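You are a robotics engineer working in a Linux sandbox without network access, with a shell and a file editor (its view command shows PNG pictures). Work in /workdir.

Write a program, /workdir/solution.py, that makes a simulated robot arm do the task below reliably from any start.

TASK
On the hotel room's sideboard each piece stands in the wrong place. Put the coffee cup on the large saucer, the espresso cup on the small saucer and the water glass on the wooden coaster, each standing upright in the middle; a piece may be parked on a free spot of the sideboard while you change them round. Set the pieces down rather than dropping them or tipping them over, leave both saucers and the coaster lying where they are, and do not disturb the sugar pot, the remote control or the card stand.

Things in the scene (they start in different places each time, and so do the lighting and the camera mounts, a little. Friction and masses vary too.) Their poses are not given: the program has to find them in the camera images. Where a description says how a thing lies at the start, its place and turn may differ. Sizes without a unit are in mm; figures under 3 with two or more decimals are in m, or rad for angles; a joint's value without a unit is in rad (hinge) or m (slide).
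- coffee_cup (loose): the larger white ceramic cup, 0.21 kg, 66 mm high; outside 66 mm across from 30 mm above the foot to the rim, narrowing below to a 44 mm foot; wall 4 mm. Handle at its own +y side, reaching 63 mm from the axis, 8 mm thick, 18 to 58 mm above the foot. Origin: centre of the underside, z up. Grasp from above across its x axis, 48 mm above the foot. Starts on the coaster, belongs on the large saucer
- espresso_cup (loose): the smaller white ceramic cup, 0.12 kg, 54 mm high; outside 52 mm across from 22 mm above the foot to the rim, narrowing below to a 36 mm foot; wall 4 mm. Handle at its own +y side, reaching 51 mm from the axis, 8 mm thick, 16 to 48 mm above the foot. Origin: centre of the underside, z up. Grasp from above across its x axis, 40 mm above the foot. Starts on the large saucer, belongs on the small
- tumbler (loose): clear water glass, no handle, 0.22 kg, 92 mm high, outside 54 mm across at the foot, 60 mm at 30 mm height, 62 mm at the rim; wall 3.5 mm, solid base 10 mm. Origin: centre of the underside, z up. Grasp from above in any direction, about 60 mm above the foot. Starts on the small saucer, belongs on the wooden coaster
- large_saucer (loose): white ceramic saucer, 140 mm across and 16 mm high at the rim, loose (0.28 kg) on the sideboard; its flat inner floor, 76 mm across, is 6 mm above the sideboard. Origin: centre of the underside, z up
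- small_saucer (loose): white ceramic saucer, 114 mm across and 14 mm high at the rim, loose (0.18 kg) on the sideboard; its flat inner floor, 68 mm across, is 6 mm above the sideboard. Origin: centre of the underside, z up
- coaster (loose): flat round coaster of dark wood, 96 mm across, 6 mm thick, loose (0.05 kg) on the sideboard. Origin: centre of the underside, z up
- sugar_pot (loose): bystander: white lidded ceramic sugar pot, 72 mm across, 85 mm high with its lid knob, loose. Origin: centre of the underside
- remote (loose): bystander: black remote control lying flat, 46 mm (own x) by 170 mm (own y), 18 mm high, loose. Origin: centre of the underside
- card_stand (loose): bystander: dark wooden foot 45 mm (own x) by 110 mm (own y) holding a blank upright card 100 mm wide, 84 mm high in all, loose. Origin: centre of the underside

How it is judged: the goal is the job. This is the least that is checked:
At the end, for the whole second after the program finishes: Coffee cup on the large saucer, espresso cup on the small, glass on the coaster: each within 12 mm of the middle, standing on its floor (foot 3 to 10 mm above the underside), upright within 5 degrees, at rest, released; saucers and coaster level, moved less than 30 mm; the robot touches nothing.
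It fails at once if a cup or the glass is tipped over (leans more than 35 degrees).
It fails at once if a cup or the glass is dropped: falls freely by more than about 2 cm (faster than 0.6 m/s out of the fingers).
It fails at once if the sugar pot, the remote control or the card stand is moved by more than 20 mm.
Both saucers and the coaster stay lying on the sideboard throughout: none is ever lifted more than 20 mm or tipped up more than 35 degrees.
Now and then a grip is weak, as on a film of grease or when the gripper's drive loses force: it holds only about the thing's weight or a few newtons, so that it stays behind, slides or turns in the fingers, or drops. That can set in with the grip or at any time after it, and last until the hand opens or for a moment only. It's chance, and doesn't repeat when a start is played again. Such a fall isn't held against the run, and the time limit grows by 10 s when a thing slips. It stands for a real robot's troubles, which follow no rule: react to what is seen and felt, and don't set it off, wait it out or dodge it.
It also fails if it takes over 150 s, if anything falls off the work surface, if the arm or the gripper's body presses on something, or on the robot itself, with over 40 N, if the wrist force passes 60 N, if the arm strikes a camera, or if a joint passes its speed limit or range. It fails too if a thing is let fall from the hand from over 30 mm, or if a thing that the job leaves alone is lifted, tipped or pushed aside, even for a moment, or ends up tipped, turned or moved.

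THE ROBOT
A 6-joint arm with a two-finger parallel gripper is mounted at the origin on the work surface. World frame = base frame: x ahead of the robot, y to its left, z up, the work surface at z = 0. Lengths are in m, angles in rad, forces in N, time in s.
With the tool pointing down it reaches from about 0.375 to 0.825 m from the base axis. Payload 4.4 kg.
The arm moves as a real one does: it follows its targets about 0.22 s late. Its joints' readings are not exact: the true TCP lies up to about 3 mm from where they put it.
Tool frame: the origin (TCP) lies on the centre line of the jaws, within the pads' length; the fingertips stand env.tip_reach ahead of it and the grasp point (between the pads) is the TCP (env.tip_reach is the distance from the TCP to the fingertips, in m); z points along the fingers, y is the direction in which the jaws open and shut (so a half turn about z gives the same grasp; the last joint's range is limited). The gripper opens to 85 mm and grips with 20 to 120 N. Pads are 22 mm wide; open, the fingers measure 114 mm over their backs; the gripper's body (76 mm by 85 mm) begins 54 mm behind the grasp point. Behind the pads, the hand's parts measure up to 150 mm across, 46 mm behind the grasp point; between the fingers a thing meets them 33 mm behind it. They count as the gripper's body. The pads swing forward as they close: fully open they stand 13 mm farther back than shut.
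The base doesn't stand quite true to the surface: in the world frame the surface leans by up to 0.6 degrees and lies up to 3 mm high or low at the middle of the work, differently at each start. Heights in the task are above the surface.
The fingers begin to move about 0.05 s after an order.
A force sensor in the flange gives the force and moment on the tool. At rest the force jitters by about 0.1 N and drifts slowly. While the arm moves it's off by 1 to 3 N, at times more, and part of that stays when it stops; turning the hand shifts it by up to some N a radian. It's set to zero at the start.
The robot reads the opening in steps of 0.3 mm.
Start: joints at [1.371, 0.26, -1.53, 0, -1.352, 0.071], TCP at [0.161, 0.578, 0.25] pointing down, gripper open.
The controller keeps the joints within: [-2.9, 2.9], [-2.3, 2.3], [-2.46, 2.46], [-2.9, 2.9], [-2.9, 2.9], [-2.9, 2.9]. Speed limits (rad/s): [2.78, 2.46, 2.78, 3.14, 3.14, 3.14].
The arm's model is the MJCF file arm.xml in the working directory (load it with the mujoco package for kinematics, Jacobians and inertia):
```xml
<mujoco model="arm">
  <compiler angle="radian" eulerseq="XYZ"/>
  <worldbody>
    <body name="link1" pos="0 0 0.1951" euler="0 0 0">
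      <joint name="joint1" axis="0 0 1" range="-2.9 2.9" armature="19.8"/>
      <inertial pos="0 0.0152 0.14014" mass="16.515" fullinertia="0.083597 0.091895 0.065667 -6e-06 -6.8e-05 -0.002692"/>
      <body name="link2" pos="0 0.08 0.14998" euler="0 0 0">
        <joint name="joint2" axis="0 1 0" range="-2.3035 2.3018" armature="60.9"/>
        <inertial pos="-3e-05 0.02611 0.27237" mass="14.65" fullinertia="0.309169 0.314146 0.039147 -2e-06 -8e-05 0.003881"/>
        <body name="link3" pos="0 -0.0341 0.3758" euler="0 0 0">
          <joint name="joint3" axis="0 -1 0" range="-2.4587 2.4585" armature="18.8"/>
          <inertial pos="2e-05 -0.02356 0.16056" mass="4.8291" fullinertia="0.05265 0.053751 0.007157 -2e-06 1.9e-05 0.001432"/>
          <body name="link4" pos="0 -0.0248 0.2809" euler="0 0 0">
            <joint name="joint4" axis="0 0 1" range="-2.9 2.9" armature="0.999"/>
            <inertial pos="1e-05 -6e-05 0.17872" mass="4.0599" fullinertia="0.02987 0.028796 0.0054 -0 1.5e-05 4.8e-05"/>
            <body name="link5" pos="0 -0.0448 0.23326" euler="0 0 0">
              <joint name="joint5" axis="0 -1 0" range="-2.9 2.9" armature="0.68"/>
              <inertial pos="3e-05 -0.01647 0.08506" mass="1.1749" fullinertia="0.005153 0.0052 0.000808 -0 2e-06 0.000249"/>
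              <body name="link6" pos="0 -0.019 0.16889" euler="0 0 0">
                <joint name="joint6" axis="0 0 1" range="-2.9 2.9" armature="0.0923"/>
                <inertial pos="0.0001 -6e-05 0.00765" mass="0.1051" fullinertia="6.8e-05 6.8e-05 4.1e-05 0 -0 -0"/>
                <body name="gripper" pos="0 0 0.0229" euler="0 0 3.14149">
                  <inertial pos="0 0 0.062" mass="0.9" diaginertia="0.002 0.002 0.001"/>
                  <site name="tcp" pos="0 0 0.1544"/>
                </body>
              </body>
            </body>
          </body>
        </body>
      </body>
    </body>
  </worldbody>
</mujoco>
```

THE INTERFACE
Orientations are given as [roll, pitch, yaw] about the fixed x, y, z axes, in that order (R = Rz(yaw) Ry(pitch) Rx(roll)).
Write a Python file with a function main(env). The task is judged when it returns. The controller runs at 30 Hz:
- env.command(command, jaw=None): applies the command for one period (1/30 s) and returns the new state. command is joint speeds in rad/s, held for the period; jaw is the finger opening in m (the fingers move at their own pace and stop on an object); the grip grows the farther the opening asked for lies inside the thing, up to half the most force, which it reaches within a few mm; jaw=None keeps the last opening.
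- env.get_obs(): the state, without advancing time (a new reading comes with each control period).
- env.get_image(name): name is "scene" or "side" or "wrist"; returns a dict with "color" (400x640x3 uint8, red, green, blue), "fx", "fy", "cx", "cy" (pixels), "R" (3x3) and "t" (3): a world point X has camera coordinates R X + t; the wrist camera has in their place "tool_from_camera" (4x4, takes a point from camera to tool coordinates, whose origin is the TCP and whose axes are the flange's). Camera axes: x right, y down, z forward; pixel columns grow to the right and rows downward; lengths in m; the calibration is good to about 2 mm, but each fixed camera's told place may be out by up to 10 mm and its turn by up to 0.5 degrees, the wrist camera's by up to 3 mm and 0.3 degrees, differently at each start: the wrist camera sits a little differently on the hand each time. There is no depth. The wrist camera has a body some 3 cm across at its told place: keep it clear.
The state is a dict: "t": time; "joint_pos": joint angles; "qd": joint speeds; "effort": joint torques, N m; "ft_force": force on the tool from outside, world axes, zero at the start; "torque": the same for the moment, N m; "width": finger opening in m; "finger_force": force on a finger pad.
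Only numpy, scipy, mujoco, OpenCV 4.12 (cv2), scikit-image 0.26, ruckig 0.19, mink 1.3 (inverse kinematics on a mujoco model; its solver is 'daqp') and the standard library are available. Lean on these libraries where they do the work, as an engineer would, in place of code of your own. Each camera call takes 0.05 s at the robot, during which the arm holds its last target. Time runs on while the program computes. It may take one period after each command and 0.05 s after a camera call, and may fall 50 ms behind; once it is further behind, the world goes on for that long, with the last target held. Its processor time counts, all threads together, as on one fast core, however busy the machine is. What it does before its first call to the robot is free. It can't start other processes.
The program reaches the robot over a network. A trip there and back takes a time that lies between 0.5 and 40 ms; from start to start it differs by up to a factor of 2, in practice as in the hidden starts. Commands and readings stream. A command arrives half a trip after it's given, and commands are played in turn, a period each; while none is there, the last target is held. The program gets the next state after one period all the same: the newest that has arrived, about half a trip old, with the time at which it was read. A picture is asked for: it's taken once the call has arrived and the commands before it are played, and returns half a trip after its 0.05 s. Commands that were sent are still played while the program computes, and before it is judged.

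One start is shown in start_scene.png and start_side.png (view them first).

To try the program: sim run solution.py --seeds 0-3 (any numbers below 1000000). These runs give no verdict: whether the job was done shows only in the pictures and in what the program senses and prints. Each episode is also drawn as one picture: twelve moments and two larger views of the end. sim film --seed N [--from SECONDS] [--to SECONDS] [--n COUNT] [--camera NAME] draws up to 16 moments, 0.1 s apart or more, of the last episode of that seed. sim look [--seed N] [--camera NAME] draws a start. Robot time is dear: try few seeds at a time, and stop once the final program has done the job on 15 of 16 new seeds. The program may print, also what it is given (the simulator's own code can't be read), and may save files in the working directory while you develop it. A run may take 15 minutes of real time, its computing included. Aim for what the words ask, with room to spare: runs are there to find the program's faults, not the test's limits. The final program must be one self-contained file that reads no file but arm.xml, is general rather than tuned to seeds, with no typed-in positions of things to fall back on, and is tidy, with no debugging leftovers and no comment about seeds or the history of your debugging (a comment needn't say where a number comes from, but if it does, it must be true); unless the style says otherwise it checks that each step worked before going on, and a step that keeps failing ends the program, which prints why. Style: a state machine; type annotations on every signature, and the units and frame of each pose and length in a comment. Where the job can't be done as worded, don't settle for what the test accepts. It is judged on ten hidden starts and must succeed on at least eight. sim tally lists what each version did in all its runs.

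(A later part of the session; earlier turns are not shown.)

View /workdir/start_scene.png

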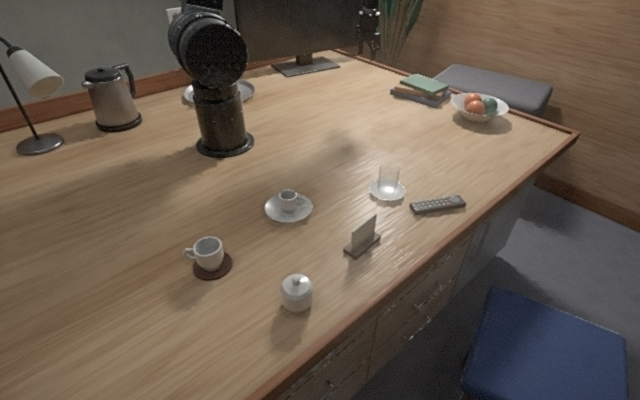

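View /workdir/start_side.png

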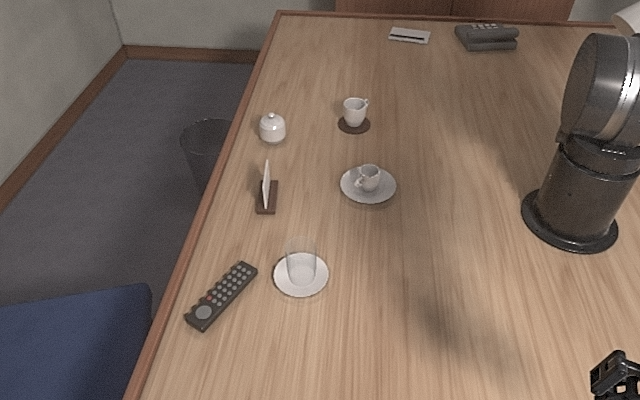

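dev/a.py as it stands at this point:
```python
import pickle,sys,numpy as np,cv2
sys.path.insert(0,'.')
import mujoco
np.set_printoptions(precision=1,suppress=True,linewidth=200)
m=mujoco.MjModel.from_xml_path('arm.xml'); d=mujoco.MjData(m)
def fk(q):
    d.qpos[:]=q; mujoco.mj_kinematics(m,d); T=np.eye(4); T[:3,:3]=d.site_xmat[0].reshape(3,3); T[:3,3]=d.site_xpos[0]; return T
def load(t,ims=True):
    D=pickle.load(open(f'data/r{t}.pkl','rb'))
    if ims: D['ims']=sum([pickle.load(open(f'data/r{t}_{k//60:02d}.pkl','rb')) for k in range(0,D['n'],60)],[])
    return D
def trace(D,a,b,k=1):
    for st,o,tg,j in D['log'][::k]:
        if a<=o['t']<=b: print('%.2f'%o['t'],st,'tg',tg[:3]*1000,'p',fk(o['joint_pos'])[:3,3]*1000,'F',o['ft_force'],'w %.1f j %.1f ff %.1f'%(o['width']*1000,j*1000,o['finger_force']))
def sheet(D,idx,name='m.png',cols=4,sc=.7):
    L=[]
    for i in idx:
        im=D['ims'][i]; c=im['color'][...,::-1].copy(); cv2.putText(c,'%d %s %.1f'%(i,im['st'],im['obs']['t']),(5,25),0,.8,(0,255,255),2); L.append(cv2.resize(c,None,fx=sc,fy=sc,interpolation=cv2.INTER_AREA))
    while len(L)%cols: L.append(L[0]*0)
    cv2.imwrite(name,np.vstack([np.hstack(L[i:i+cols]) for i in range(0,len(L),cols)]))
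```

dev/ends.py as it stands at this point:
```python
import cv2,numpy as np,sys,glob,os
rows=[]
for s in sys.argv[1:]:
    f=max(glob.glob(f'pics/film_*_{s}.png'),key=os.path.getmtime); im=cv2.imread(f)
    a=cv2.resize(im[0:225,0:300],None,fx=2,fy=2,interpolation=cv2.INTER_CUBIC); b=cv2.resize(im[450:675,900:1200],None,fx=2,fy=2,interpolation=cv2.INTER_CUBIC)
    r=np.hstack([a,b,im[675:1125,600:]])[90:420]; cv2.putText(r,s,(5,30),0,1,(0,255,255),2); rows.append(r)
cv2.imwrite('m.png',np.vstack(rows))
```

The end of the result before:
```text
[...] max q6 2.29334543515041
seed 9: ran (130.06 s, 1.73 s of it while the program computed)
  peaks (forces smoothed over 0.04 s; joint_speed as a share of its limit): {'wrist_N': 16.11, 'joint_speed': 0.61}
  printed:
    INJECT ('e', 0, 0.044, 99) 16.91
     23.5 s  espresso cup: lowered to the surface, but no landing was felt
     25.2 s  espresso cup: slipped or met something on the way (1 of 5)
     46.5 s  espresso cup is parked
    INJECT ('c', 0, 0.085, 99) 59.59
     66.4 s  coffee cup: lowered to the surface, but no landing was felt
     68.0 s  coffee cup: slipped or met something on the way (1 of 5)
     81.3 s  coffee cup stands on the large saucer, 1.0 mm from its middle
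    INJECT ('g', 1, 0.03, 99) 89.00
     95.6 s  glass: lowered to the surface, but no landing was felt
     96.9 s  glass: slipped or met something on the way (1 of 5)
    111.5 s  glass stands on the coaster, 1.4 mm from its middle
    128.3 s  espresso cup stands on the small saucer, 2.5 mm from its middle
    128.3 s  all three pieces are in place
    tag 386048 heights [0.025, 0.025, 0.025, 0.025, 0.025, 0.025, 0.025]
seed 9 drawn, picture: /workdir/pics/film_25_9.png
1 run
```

```bash
cd /workdir; python - <<'E'
import sys; sys.path.insert(0,'dev')
from a import *
D=load(386048); ev=D['ev']; idx=[]
for p in D['plans']: print(np.array(p[3])[:,:2].ravel()*1e3)
for n,t,_ in ev:
    if n=='rescue': k=max(f[5] for f in D['feet'] if f[0]<t); idx+=[k-1,k,k+1,k+2]
sheet(D,idx,cols=4,sc=.7)
import collections
R=collections.defaultdict(list); F=D['feet']; i=0; res=[t for n,t,_ in ev if n=='rescue']
while i<len(F):
    if F[i][1]=='grasp': m=F[i][4]; i+=1; continue
    if not any(0<t-F[i][0]<.5 for t in res): R[F[i][2]].append((F[i][4]/m,F[i+1][4]-F[i][4]))
    i+=2
for k,v in R.items(): v=np.array(v); print(k,'ratio min %.2f margin max %.3f'%(v[:,0].min(),v[:,1].max()))
E
```

View /workdir/m.png

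```text
[ 528.   313.5  584.  -288.5  540.5 -100. ]
[ 528.5  312.5  584.  -288.5  540.5 -100. ]
[ 528.5  312.5  584.  -288.5  539.5  -98. ]
[ 528.5  312.5  584.  -288.5  539.5  -98. ]
[ 528.   312.5  583.  -287.   539.5  -98. ]
[ 528.   312.5  583.  -287.   539.5  -98. ]
[ 528.   312.5  583.  -287.   540.5  -96.5]
espresso cup ratio min 0.89 margin max 0.000
coffee cup ratio min 0.90 margin max 0.000
glass ratio min 0.83 margin max 0.046
```

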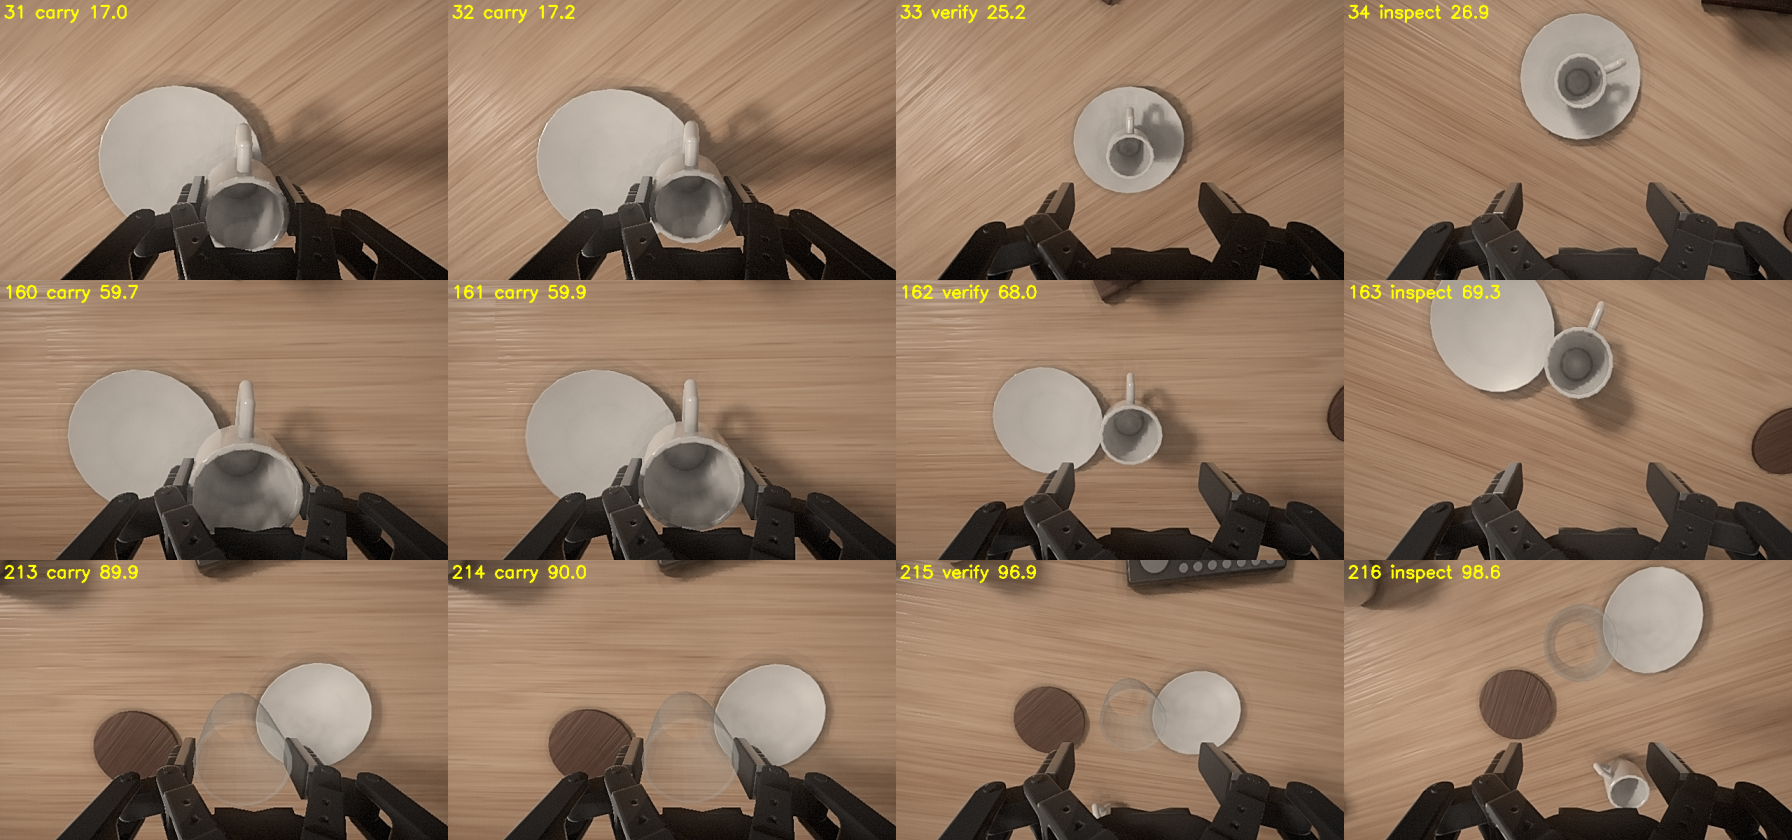

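```bash
cd /workdir; awk 'length>110{print FNR": "length}' solution.py; python - <<'E'
import ast,re
src=open('solution.py').read(); t=ast.parse(src)
for n in ast.walk(t):
    if isinstance(n,ast.FunctionDef):
        if n.returns is None or any(a.annotation is None and a.arg!='self' for a in n.args.args): print('unannotated',n.name)
        if len(re.findall(r'\b'+n.name+r'\b',src))<2: print('unused',n.name)
for c in set(re.findall(r'^\s*([A-Z_]{3,}) =',src,re.M)):
    if len(re.findall(r'\b'+c+r'\b',src))<2: print('unused',c)
E
grep -n -i "dbg\|seed\|debug" solution.py; md5sum solution.py; sed -n '/    def grasp/,$p' solution.py; sim run solution.py --seeds 200-203; python dev/ends.py 200 201 202 203
```

View /workdir/m.png

```text
unused main
04c0567138277b601b85be2ac8e1122c  solution.py
    def grasp(self) -> State:
        """Come down over the piece, jaws square to its handle, and close."""
        arm, piece = self.arm, self.piece
        yaw = hand_yaws(self.route)[0]  # rad, world
        if piece.handle_yaw is not None:
            yaw = reachable_yaw(piece.handle_yaw, yaw, piece.position)
        arm.travel(np.array([*piece.position[:2], HOVER, yaw]))
        rest = arm.force()
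        descent = arm.vertical(piece.position[2] + piece.grasp_height, 0.12)
        if not arm.follow(descent, lambda: np.linalg.norm(arm.force() - rest) > BUMP):
            arm.halt()
            self.withdraw()
            return self.retry("the hand met something", State.INSPECT)
        arm.settle()
        if not arm.close_on(2 * piece.rim.radius):
            self.withdraw()
            return self.retry("no firm grip", State.INSPECT)
        self.grip, self.interrupted = Grip(arm, piece, rest), False
        return State.LIFT

    def lift(self) -> State:
        """Raise the piece to carrying height and see that it came along."""
        sideboard = max(self.nearest_support(p).position[2] for p in (self.piece.position, self.destination))
        height = sideboard + self.carry_height + self.piece.grasp_height  # m, world z of the TCP
        if not self.arm.follow(self.arm.vertical(height, 0.08), self.grip.in_trouble):
            return State.RESCUE
        self.arm.settle()
        return State.RESCUE if self.grip.slipped() else State.CARRY

    def carry(self) -> State:
        """Take the piece along its route."""
        if not self.arm.follow(self.arm.along(self.route, hand_yaws(self.route), 0.10), self.grip.in_trouble):
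            self.arm.halt()
            return State.RESCUE
        self.arm.settle()
        return State.ALIGN

    def align(self) -> State:
        """Bring the foot over the middle of the support, whose rim is seen past the piece."""
        arm, support = self.arm, self.support
        if self.grip.slipped():
            return State.RESCUE
        if support is None:  # the sideboard's height is best known where the piece came from
            self.drop_off = np.append(self.destination[:2], self.piece.start.position[2])
            return State.SET_DOWN
        position = locate([arm.look()], [support.rim], support.position, NEAR, rise=0.0)
        if position is not None:
            support.position = position
        self.drop_off = self.on_surface(support.position)
        foot = arm.world_from_tool()[:3] @ np.append(self.grip.seat, 1.0)  # m, world xyz
        shift = np.append((self.drop_off - foot)[:2], 0.0)  # m, world axes
        if not arm.follow(arm.line(arm.target[:3] + shift, 0.05), self.grip.in_trouble):
            return State.RESCUE
        return State.SET_DOWN

    def rescue(self) -> State:
        """After a slip or a bump, get the piece off any rim, so that it can be set down level."""
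        arm, grip = self.arm, self.grip
        self.interrupted = True
        arm.settle()
        arm.wait_for(lambda: arm.state["finger_force"] > 0.5 * GRIP or grip.lost(), 1.2)
        if not grip.lost():
            arm.follow(arm.line(np.append(self.level_spot(arm.target), arm.target[2]), 0.04), grip.lost)
            arm.settle()
        if grip.lost():
            self.drop_off = self.on_surface(grip.last_held)
            return State.RELEASE
        self.drop_off = self.on_surface(arm.target)
        return State.SET_DOWN

    def set_down(self) -> State:
        """Lower the piece, the last of the way slowly, until the wrist feels it land."""
        arm = self.arm
        landing = self.drop_off[2] + self.piece.grasp_height  # m, world z of the TCP
        rest = arm.hold(0.15)[2]

        def landed() -> bool:
            return arm.force()[2] - rest > TOUCH

        if self.interrupted:  # it may hang lower than it did, and land at any moment
            descent = arm.approach(landing - 0.004, landing + 0.035, 0.008)
        else:
            descent = arm.approach(landing - HEIGHT_DOUBT, landing + HEIGHT_DOUBT, 0.005)
        if not arm.follow(descent, landed) or arm.wait_for(landed, 0.8):
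            arm.halt()
        else:  # a weak grip passes on no force; going lower would bring the hand onto the rim
            self.report(f"{self.piece.name}: lowered to the surface, but no landing was felt")
        return State.RELEASE

    def release(self) -> State:
        """Let go of the piece and rise clear of it."""
        if not self.withdraw():
            return self.retry("the fingers do not open", State.RELEASE)
        self.piece.position = self.drop_off
        if self.piece.handle_yaw is not None:
            self.piece.handle_yaw += self.arm.target[3] - self.grip.yaw
        return State.VERIFY

    def verify(self) -> State:
        """See where the piece has ended up."""
        piece = self.piece
        if not self.measure(self.arm.look()):
            return self.retry(UNSEEN, State.INSPECT)
        if not self.arrived():
            problem = "slipped or met something on the way" if self.interrupted else "set down off the mark"
            return self.retry(problem, State.INSPECT)
        if self.support is None:
            self.report(f"{piece.name} is parked")
        else:
            offset = 1000 * distance(piece.position, self.support.position)
            self.report(f"{piece.name} stands on the {self.support.name}, {offset:.1f} mm from its middle")
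        return State.CHOOSE


def main(env: Any) -> None:
    Job(env).run()
seed 200: ran (77.08 s, 1.23 s of it while the program computed)
  peaks (forces smoothed over 0.04 s; joint_speed as a share of its limit): {'wrist_N': 19.22, 'joint_speed': 0.53}
  printed:
     21.9 s  espresso cup is parked
     39.5 s  coffee cup stands on the large saucer, 3.8 mm from its middle
     59.6 s  glass stands on the coaster, 0.7 mm from its middle
     75.8 s  espresso cup stands on the small saucer, 2.1 mm from its middle
     75.8 s  all three pieces are in place
seed 201: ran (88.12 s, 1.37 s of it while the program computed)
  peaks (forces smoothed over 0.04 s; joint_speed as a share of its limit): {'wrist_N': 23.81, 'joint_speed': 0.62}
  printed:
     24.6 s  espresso cup is parked
     44.7 s  coffee cup stands on the large saucer, 2.2 mm from its middle
     63.8 s  glass stands on the coaster, 1.6 mm from its middle
     86.8 s  espresso cup stands on the small saucer, 2.0 mm from its middle
     86.8 s  all three pieces are in place
seed 202: ran (85.17 s, 1.23 s of it while the program computed)
  peaks (forces smoothed over 0.04 s; joint_speed as a share of its limit): {'wrist_N': 20.27, 'joint_speed': 0.62}
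  printed:
     30.3 s  espresso cup is parked
     48.7 s  coffee cup stands on the large saucer, 0.7 mm from its middle
     66.7 s  glass stands on the coaster, 2.5 mm from its middle
     83.9 s  espresso cup stands on the small saucer, 1.6 mm from its middle
     83.9 s  all three pieces are in place
seed 203: ran (81.28 s, 1.24 s of it while the program computed)
  peaks (forces smoothed over 0.04 s; joint_speed as a share of its limit): {'wrist_N': 18.12, 'joint_speed': 0.57}
  printed:
     26.9 s  espresso cup is parked
     47.0 s  coffee cup stands on the large saucer, 1.0 mm from its middle
     63.5 s  glass stands on the coaster, 1.1 mm from its middle
     80.0 s  espresso cup stands on the small saucer, 2.5 mm from its middle
     80.0 s  all three pieces are in place
seed 200 drawn, picture: /workdir/pics/film_29_200.png
seed 201 drawn, picture: /workdir/pics/film_29_201.png
seed 202 drawn, picture: /workdir/pics/film_29_202.png
seed 203 drawn, picture: /workdir/pics/film_29_203.png
4 run
```

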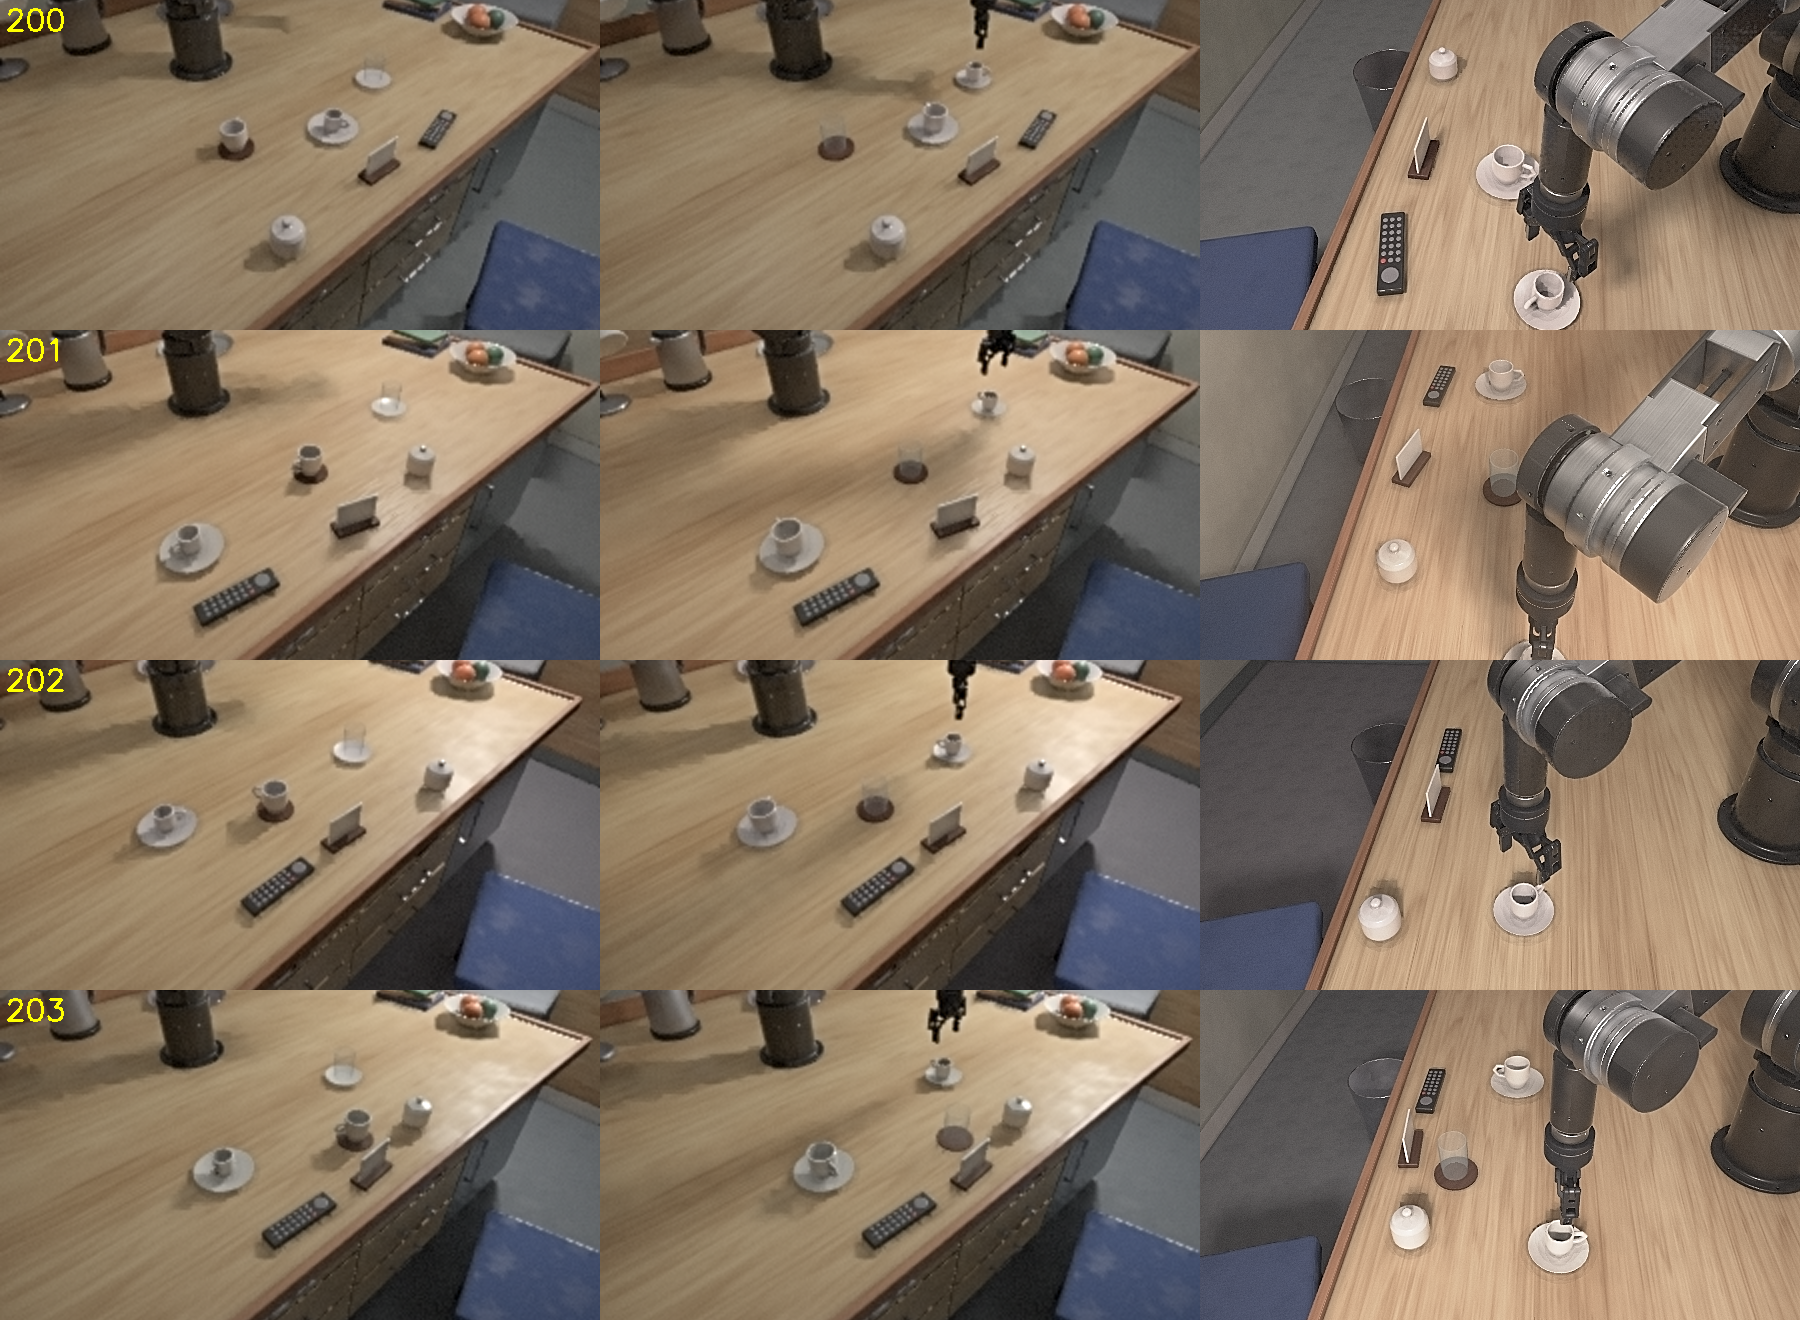

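```bash
cd /workdir; sim run solution.py --seeds 204-209 | grep -v drawn; python dev/ends.py 204 205 206 207 208 209
```

View /workdir/m.png

```text
seed 204: ran (84.11 s, 1.41 s of it while the program computed)
  peaks (forces smoothed over 0.04 s; joint_speed as a share of its limit): {'wrist_N': 24.94, 'joint_speed': 0.56}
  printed:
     23.4 s  espresso cup is parked
     49.4 s  coffee cup stands on the large saucer, 5.3 mm from its middle
     65.8 s  glass stands on the coaster, 0.7 mm from its middle
     82.8 s  espresso cup stands on the small saucer, 4.1 mm from its middle
     82.8 s  all three pieces are in place
seed 205: ran (81.41 s, 1.39 s of it while the program computed)
  peaks (forces smoothed over 0.04 s; joint_speed as a share of its limit): {'wrist_N': 21.73, 'joint_speed': 0.62}
  printed:
     23.1 s  espresso cup is parked
     47.0 s  coffee cup stands on the large saucer, 2.1 mm from its middle
     63.7 s  glass stands on the coaster, 1.1 mm from its middle
     80.1 s  espresso cup stands on the small saucer, 2.0 mm from its middle
     80.1 s  all three pieces are in place
seed 206: ran (97.82 s, 1.28 s of it while the program computed)
  peaks (forces smoothed over 0.04 s; joint_speed as a share of its limit): {'wrist_N': 21.88, 'joint_speed': 0.62}
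  printed:
     23.1 s  espresso cup is parked
     36.7 s  coffee cup: slipped or met something on the way (1 of 5)
     61.4 s  coffee cup stands on the large saucer, 2.5 mm from its middle
     79.2 s  glass stands on the coaster, 1.4 mm from its middle
     96.5 s  espresso cup stands on the small saucer, 2.5 mm from its middle
     96.5 s  all three pieces are in place
seed 207: ran (79.37 s, 1.39 s of it while the program computed)
  peaks (forces smoothed over 0.04 s; joint_speed as a share of its limit): {'wrist_N': 20.12, 'joint_speed': 0.55}
  printed:
     24.3 s  espresso cup is parked
     41.0 s  coffee cup stands on the large saucer, 0.5 mm from its middle
     59.0 s  glass stands on the coaster, 2.0 mm from its middle
     78.0 s  espresso cup stands on the small saucer, 1.6 mm from its middle
     78.0 s  all three pieces are in place
seed 208: ran (96.96 s, 1.23 s of it while the program computed)
  peaks (forces smoothed over 0.04 s; joint_speed as a share of its limit): {'wrist_N': 26.73, 'joint_speed': 0.57}
  printed:
     23.0 s  espresso cup is parked
     37.7 s  coffee cup: slipped or met something on the way (1 of 5)
     55.2 s  coffee cup stands on the large saucer, 1.1 mm from its middle
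     71.5 s  glass stands on the coaster, 0.7 mm from its middle
     95.7 s  espresso cup stands on the small saucer, 1.8 mm from its middle
     95.7 s  all three pieces are in place
seed 209: ran (85.85 s, 1.27 s of it while the program computed)
  peaks (forces smoothed over 0.04 s; joint_speed as a share of its limit): {'wrist_N': 16.83, 'joint_speed': 0.63}
  printed:
     31.8 s  espresso cup is parked
     50.6 s  coffee cup stands on the large saucer, 1.4 mm from its middle
     68.1 s  glass stands on the coaster, 3.2 mm from its middle
     84.5 s  espresso cup stands on the small saucer, 2.1 mm from its middle
     84.5 s  all three pieces are in place
6 run
```

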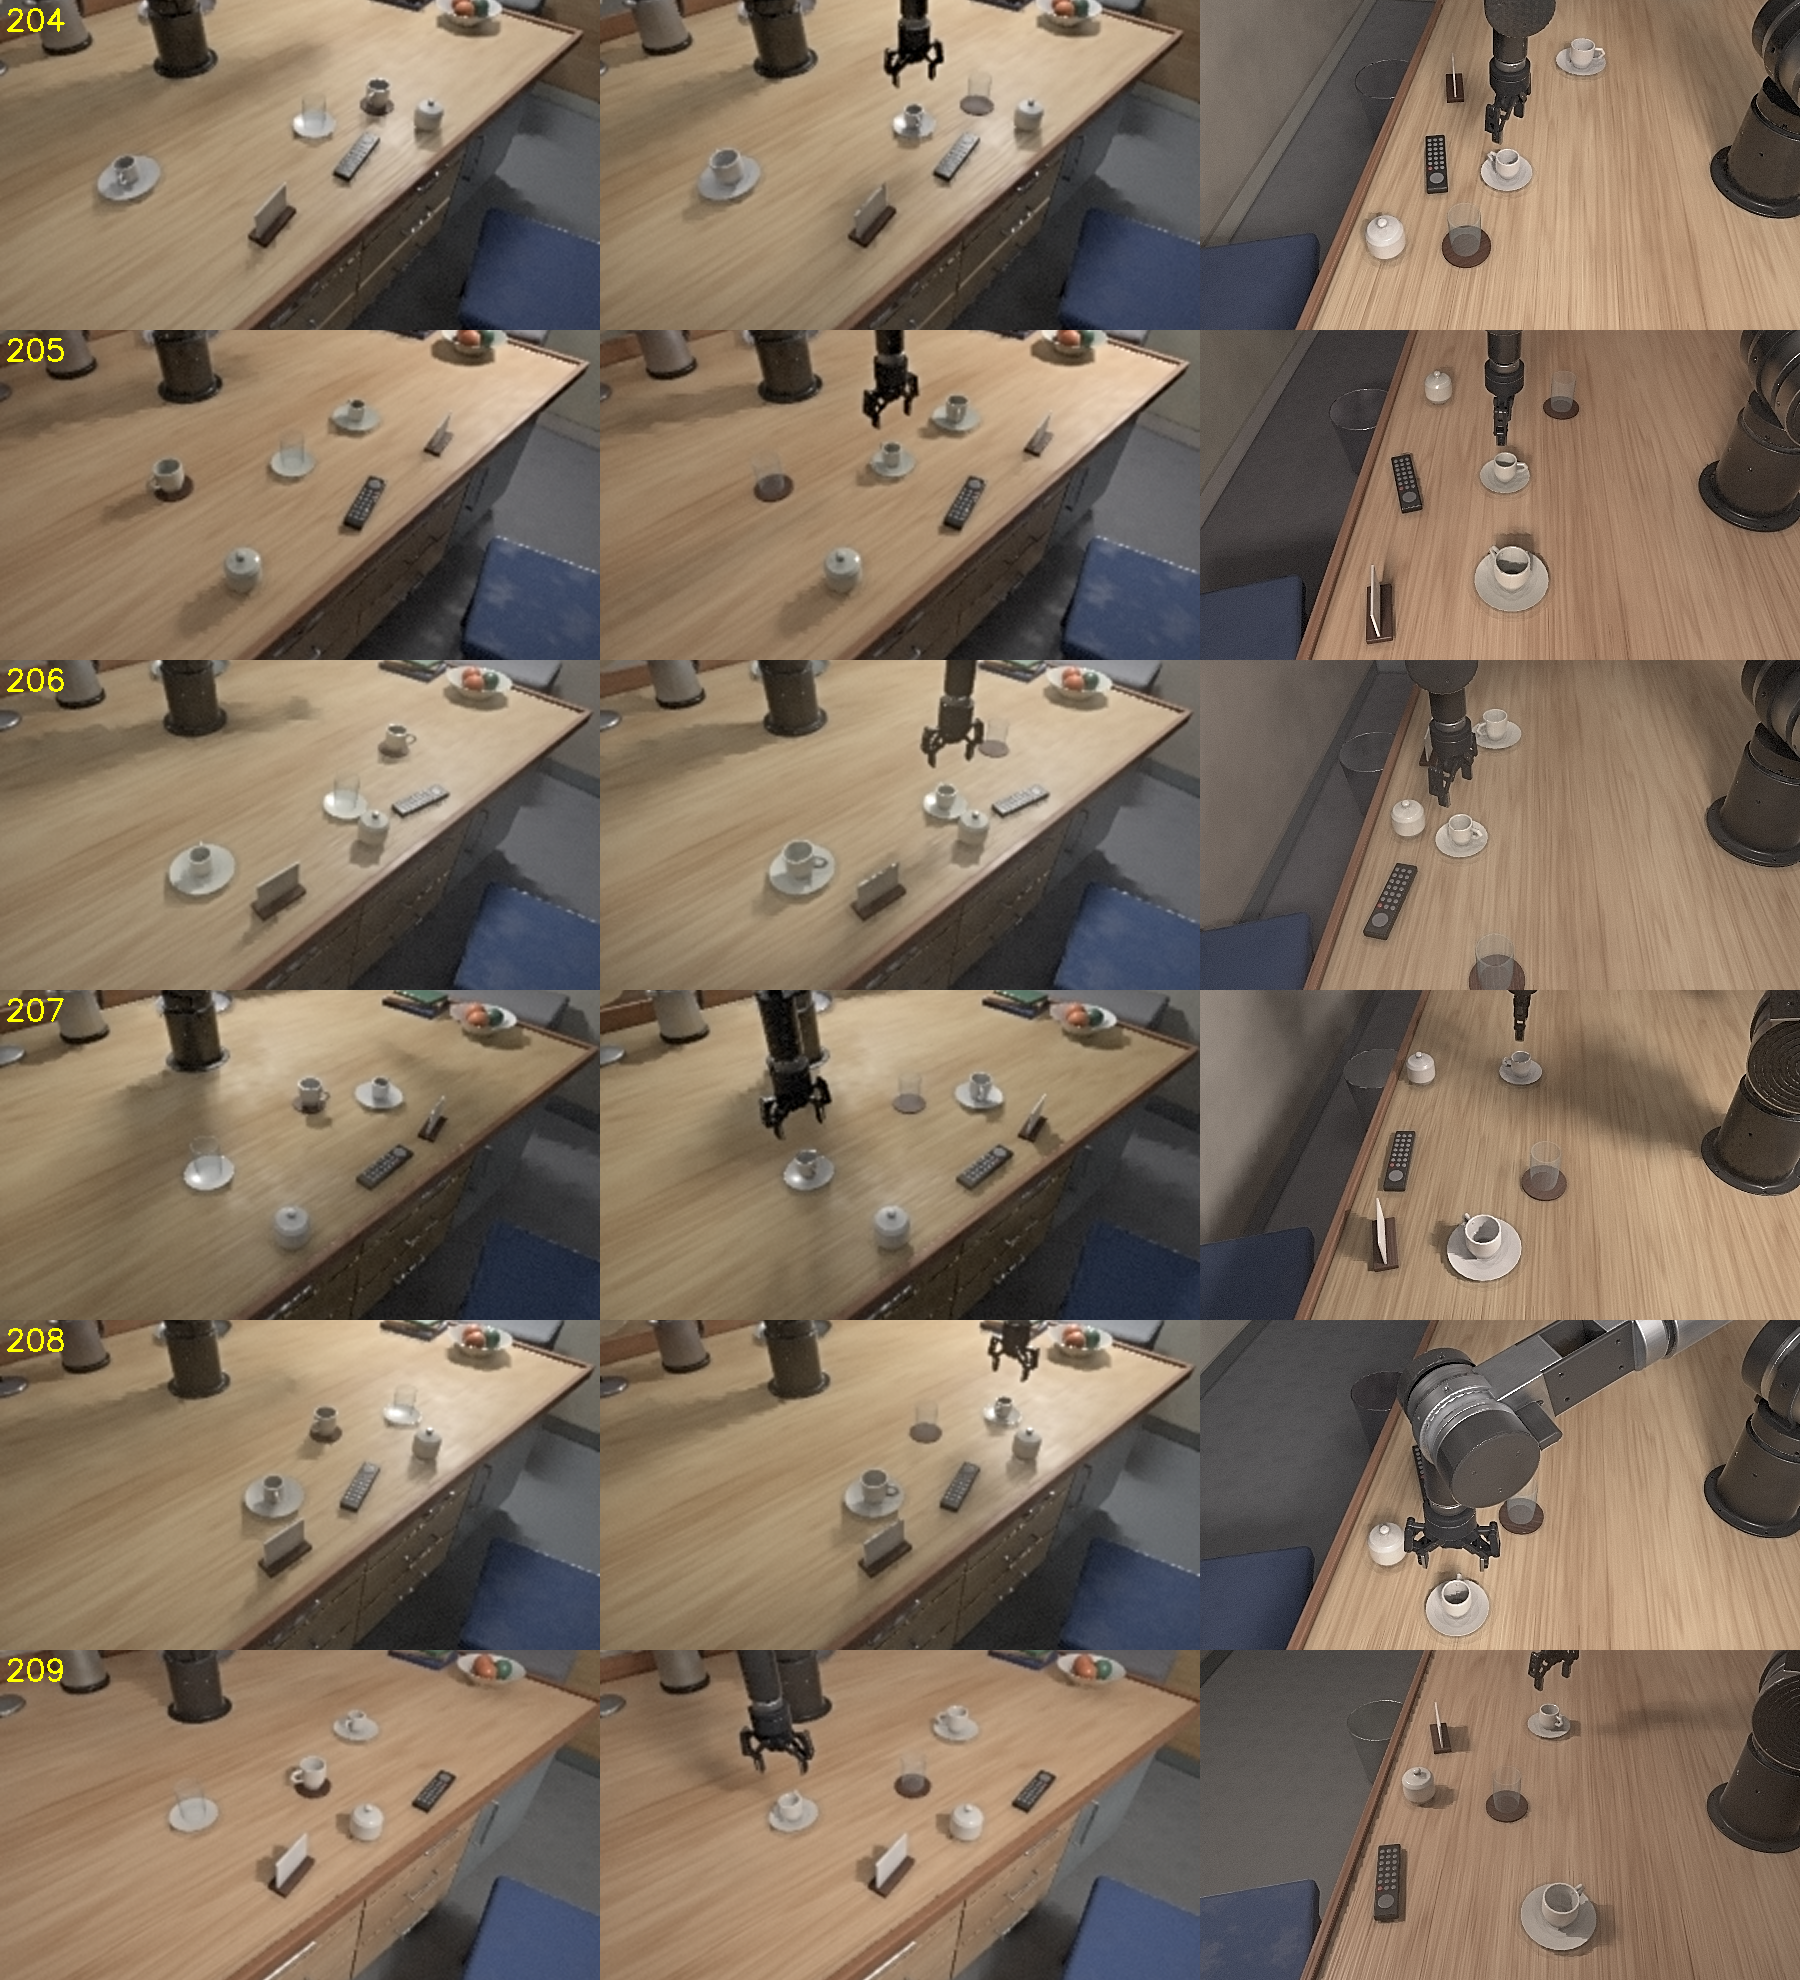

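```bash
cd /workdir; sim film --seed 206 --from 29.5 --to 34.5 --n 12 --camera wrist; cp pics/$(ls -t pics | head -1) m1.png; sim film --seed 208 --from 29.5 --to 35.5 --n 12 --camera wrist; cp pics/$(ls -t pics | head -1) m2.png; python -c "
import cv2,numpy as np
cv2.imwrite('m.png',np.vstack([cv2.imread('m1.png'),cv2.imread('m2.png')]))"
```

View /workdir/m.png

```text
picture: /workdir/pics/part_3_206.png
picture: /workdir/pics/part_4_208.png
```

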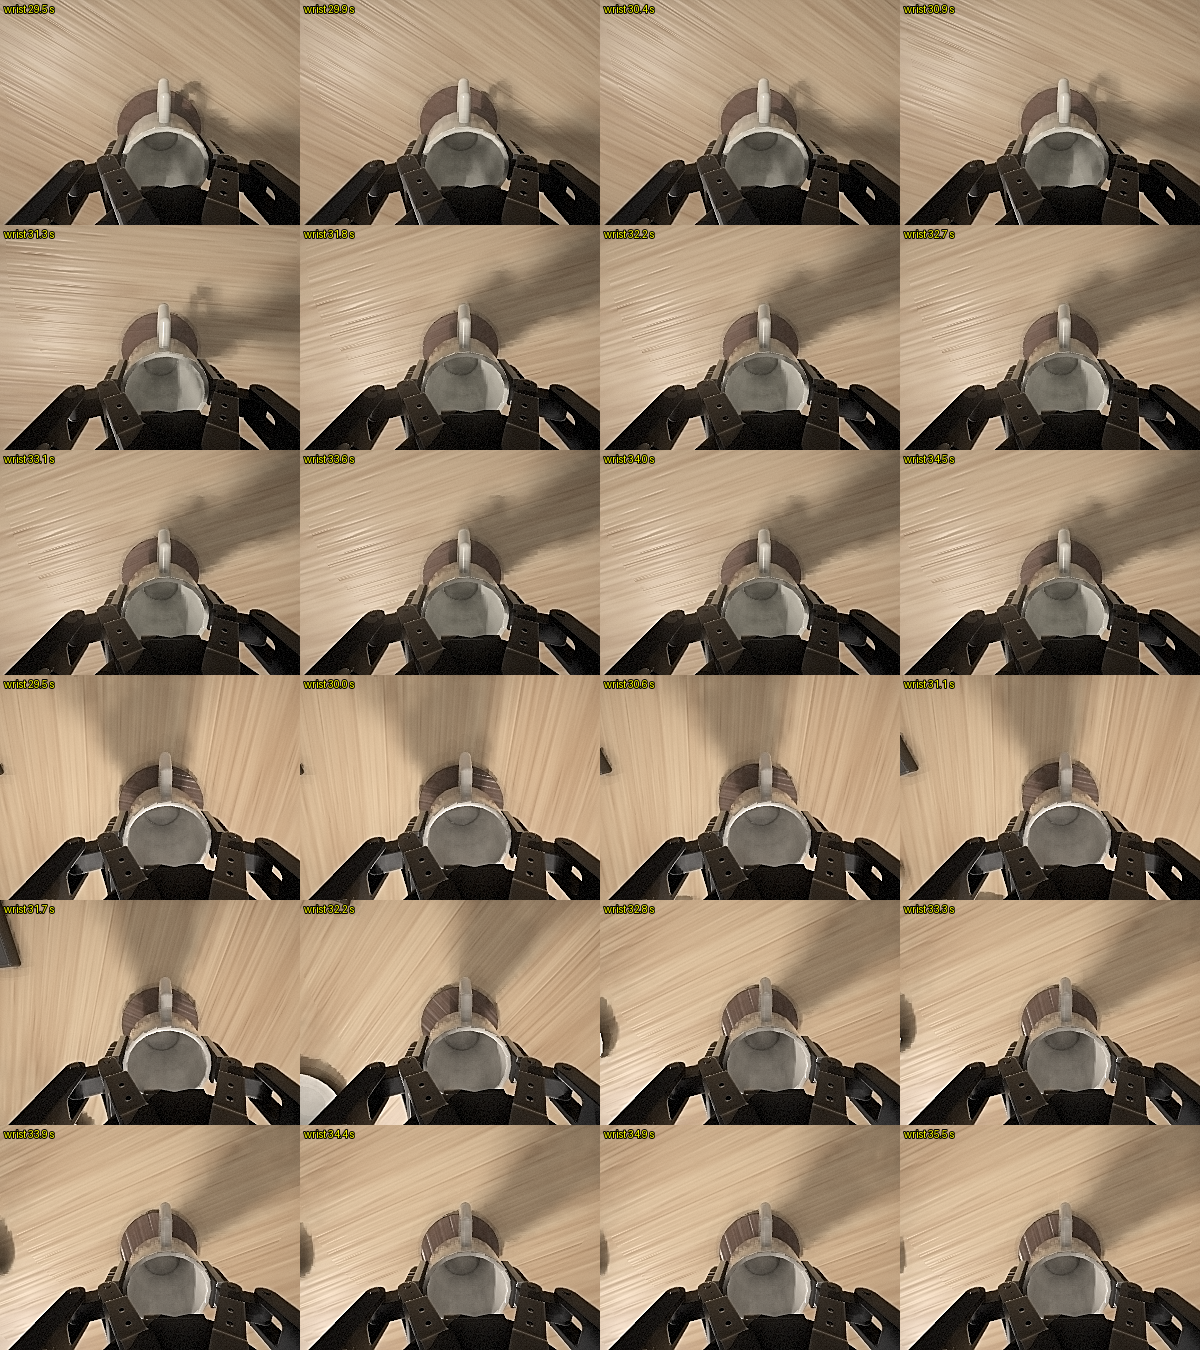

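```bash
cd /workdir; cat solution.py dev/rec.py > dev/run.py; cat >> dev/run.py <<'E'
_s=Grip.slipped
def _sl(self): _s(self); return False
Grip.slipped=_sl
def _run(j):
    a=j.arm; j.survey()
    for p in j.pieces[:2]:
        j.piece=p; j.support=None; j.destination=p.position+[0,.02,0]; j.inspect(); j.grasp(); j.lift()
        az=azimuth(p.position); y=a.target[3]; e=az-2.4 if y>az else az+2.4
        R=np.array([a.target[:2]]*2)
        a.follow(a.along(R,np.array([e,2*az-e]),.13),j.grip.in_trouble); a.settle()
        j.drop_off=p.position; j.set_down(); j.release()
Job.run=_run
E
sim run dev/run.py --seeds 206,208 || (sim run dev/run.py --seeds 206; sim run dev/run.py --seeds 208)
```

```text
seed 206: ran (46.1 s, 1.17 s of it while the program computed)
  peaks (forces smoothed over 0.04 s; joint_speed as a share of its limit): {'wrist_N': 17.75, 'joint_speed': 0.4}
  printed:
    tag 359953 heights [0.025, 0.025]
seed 208: ran (48.42 s, 1.2 s of it while the program computed)
  peaks (forces smoothed over 0.04 s; joint_speed as a share of its limit): {'wrist_N': 21.14, 'joint_speed': 0.56}
  printed:
    tag 361842 heights [0.025, 0.025]
seed 206 drawn, picture: /workdir/pics/film_37_206.png
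seed 208 drawn, picture: /workdir/pics/film_37_208.png
2 run
```

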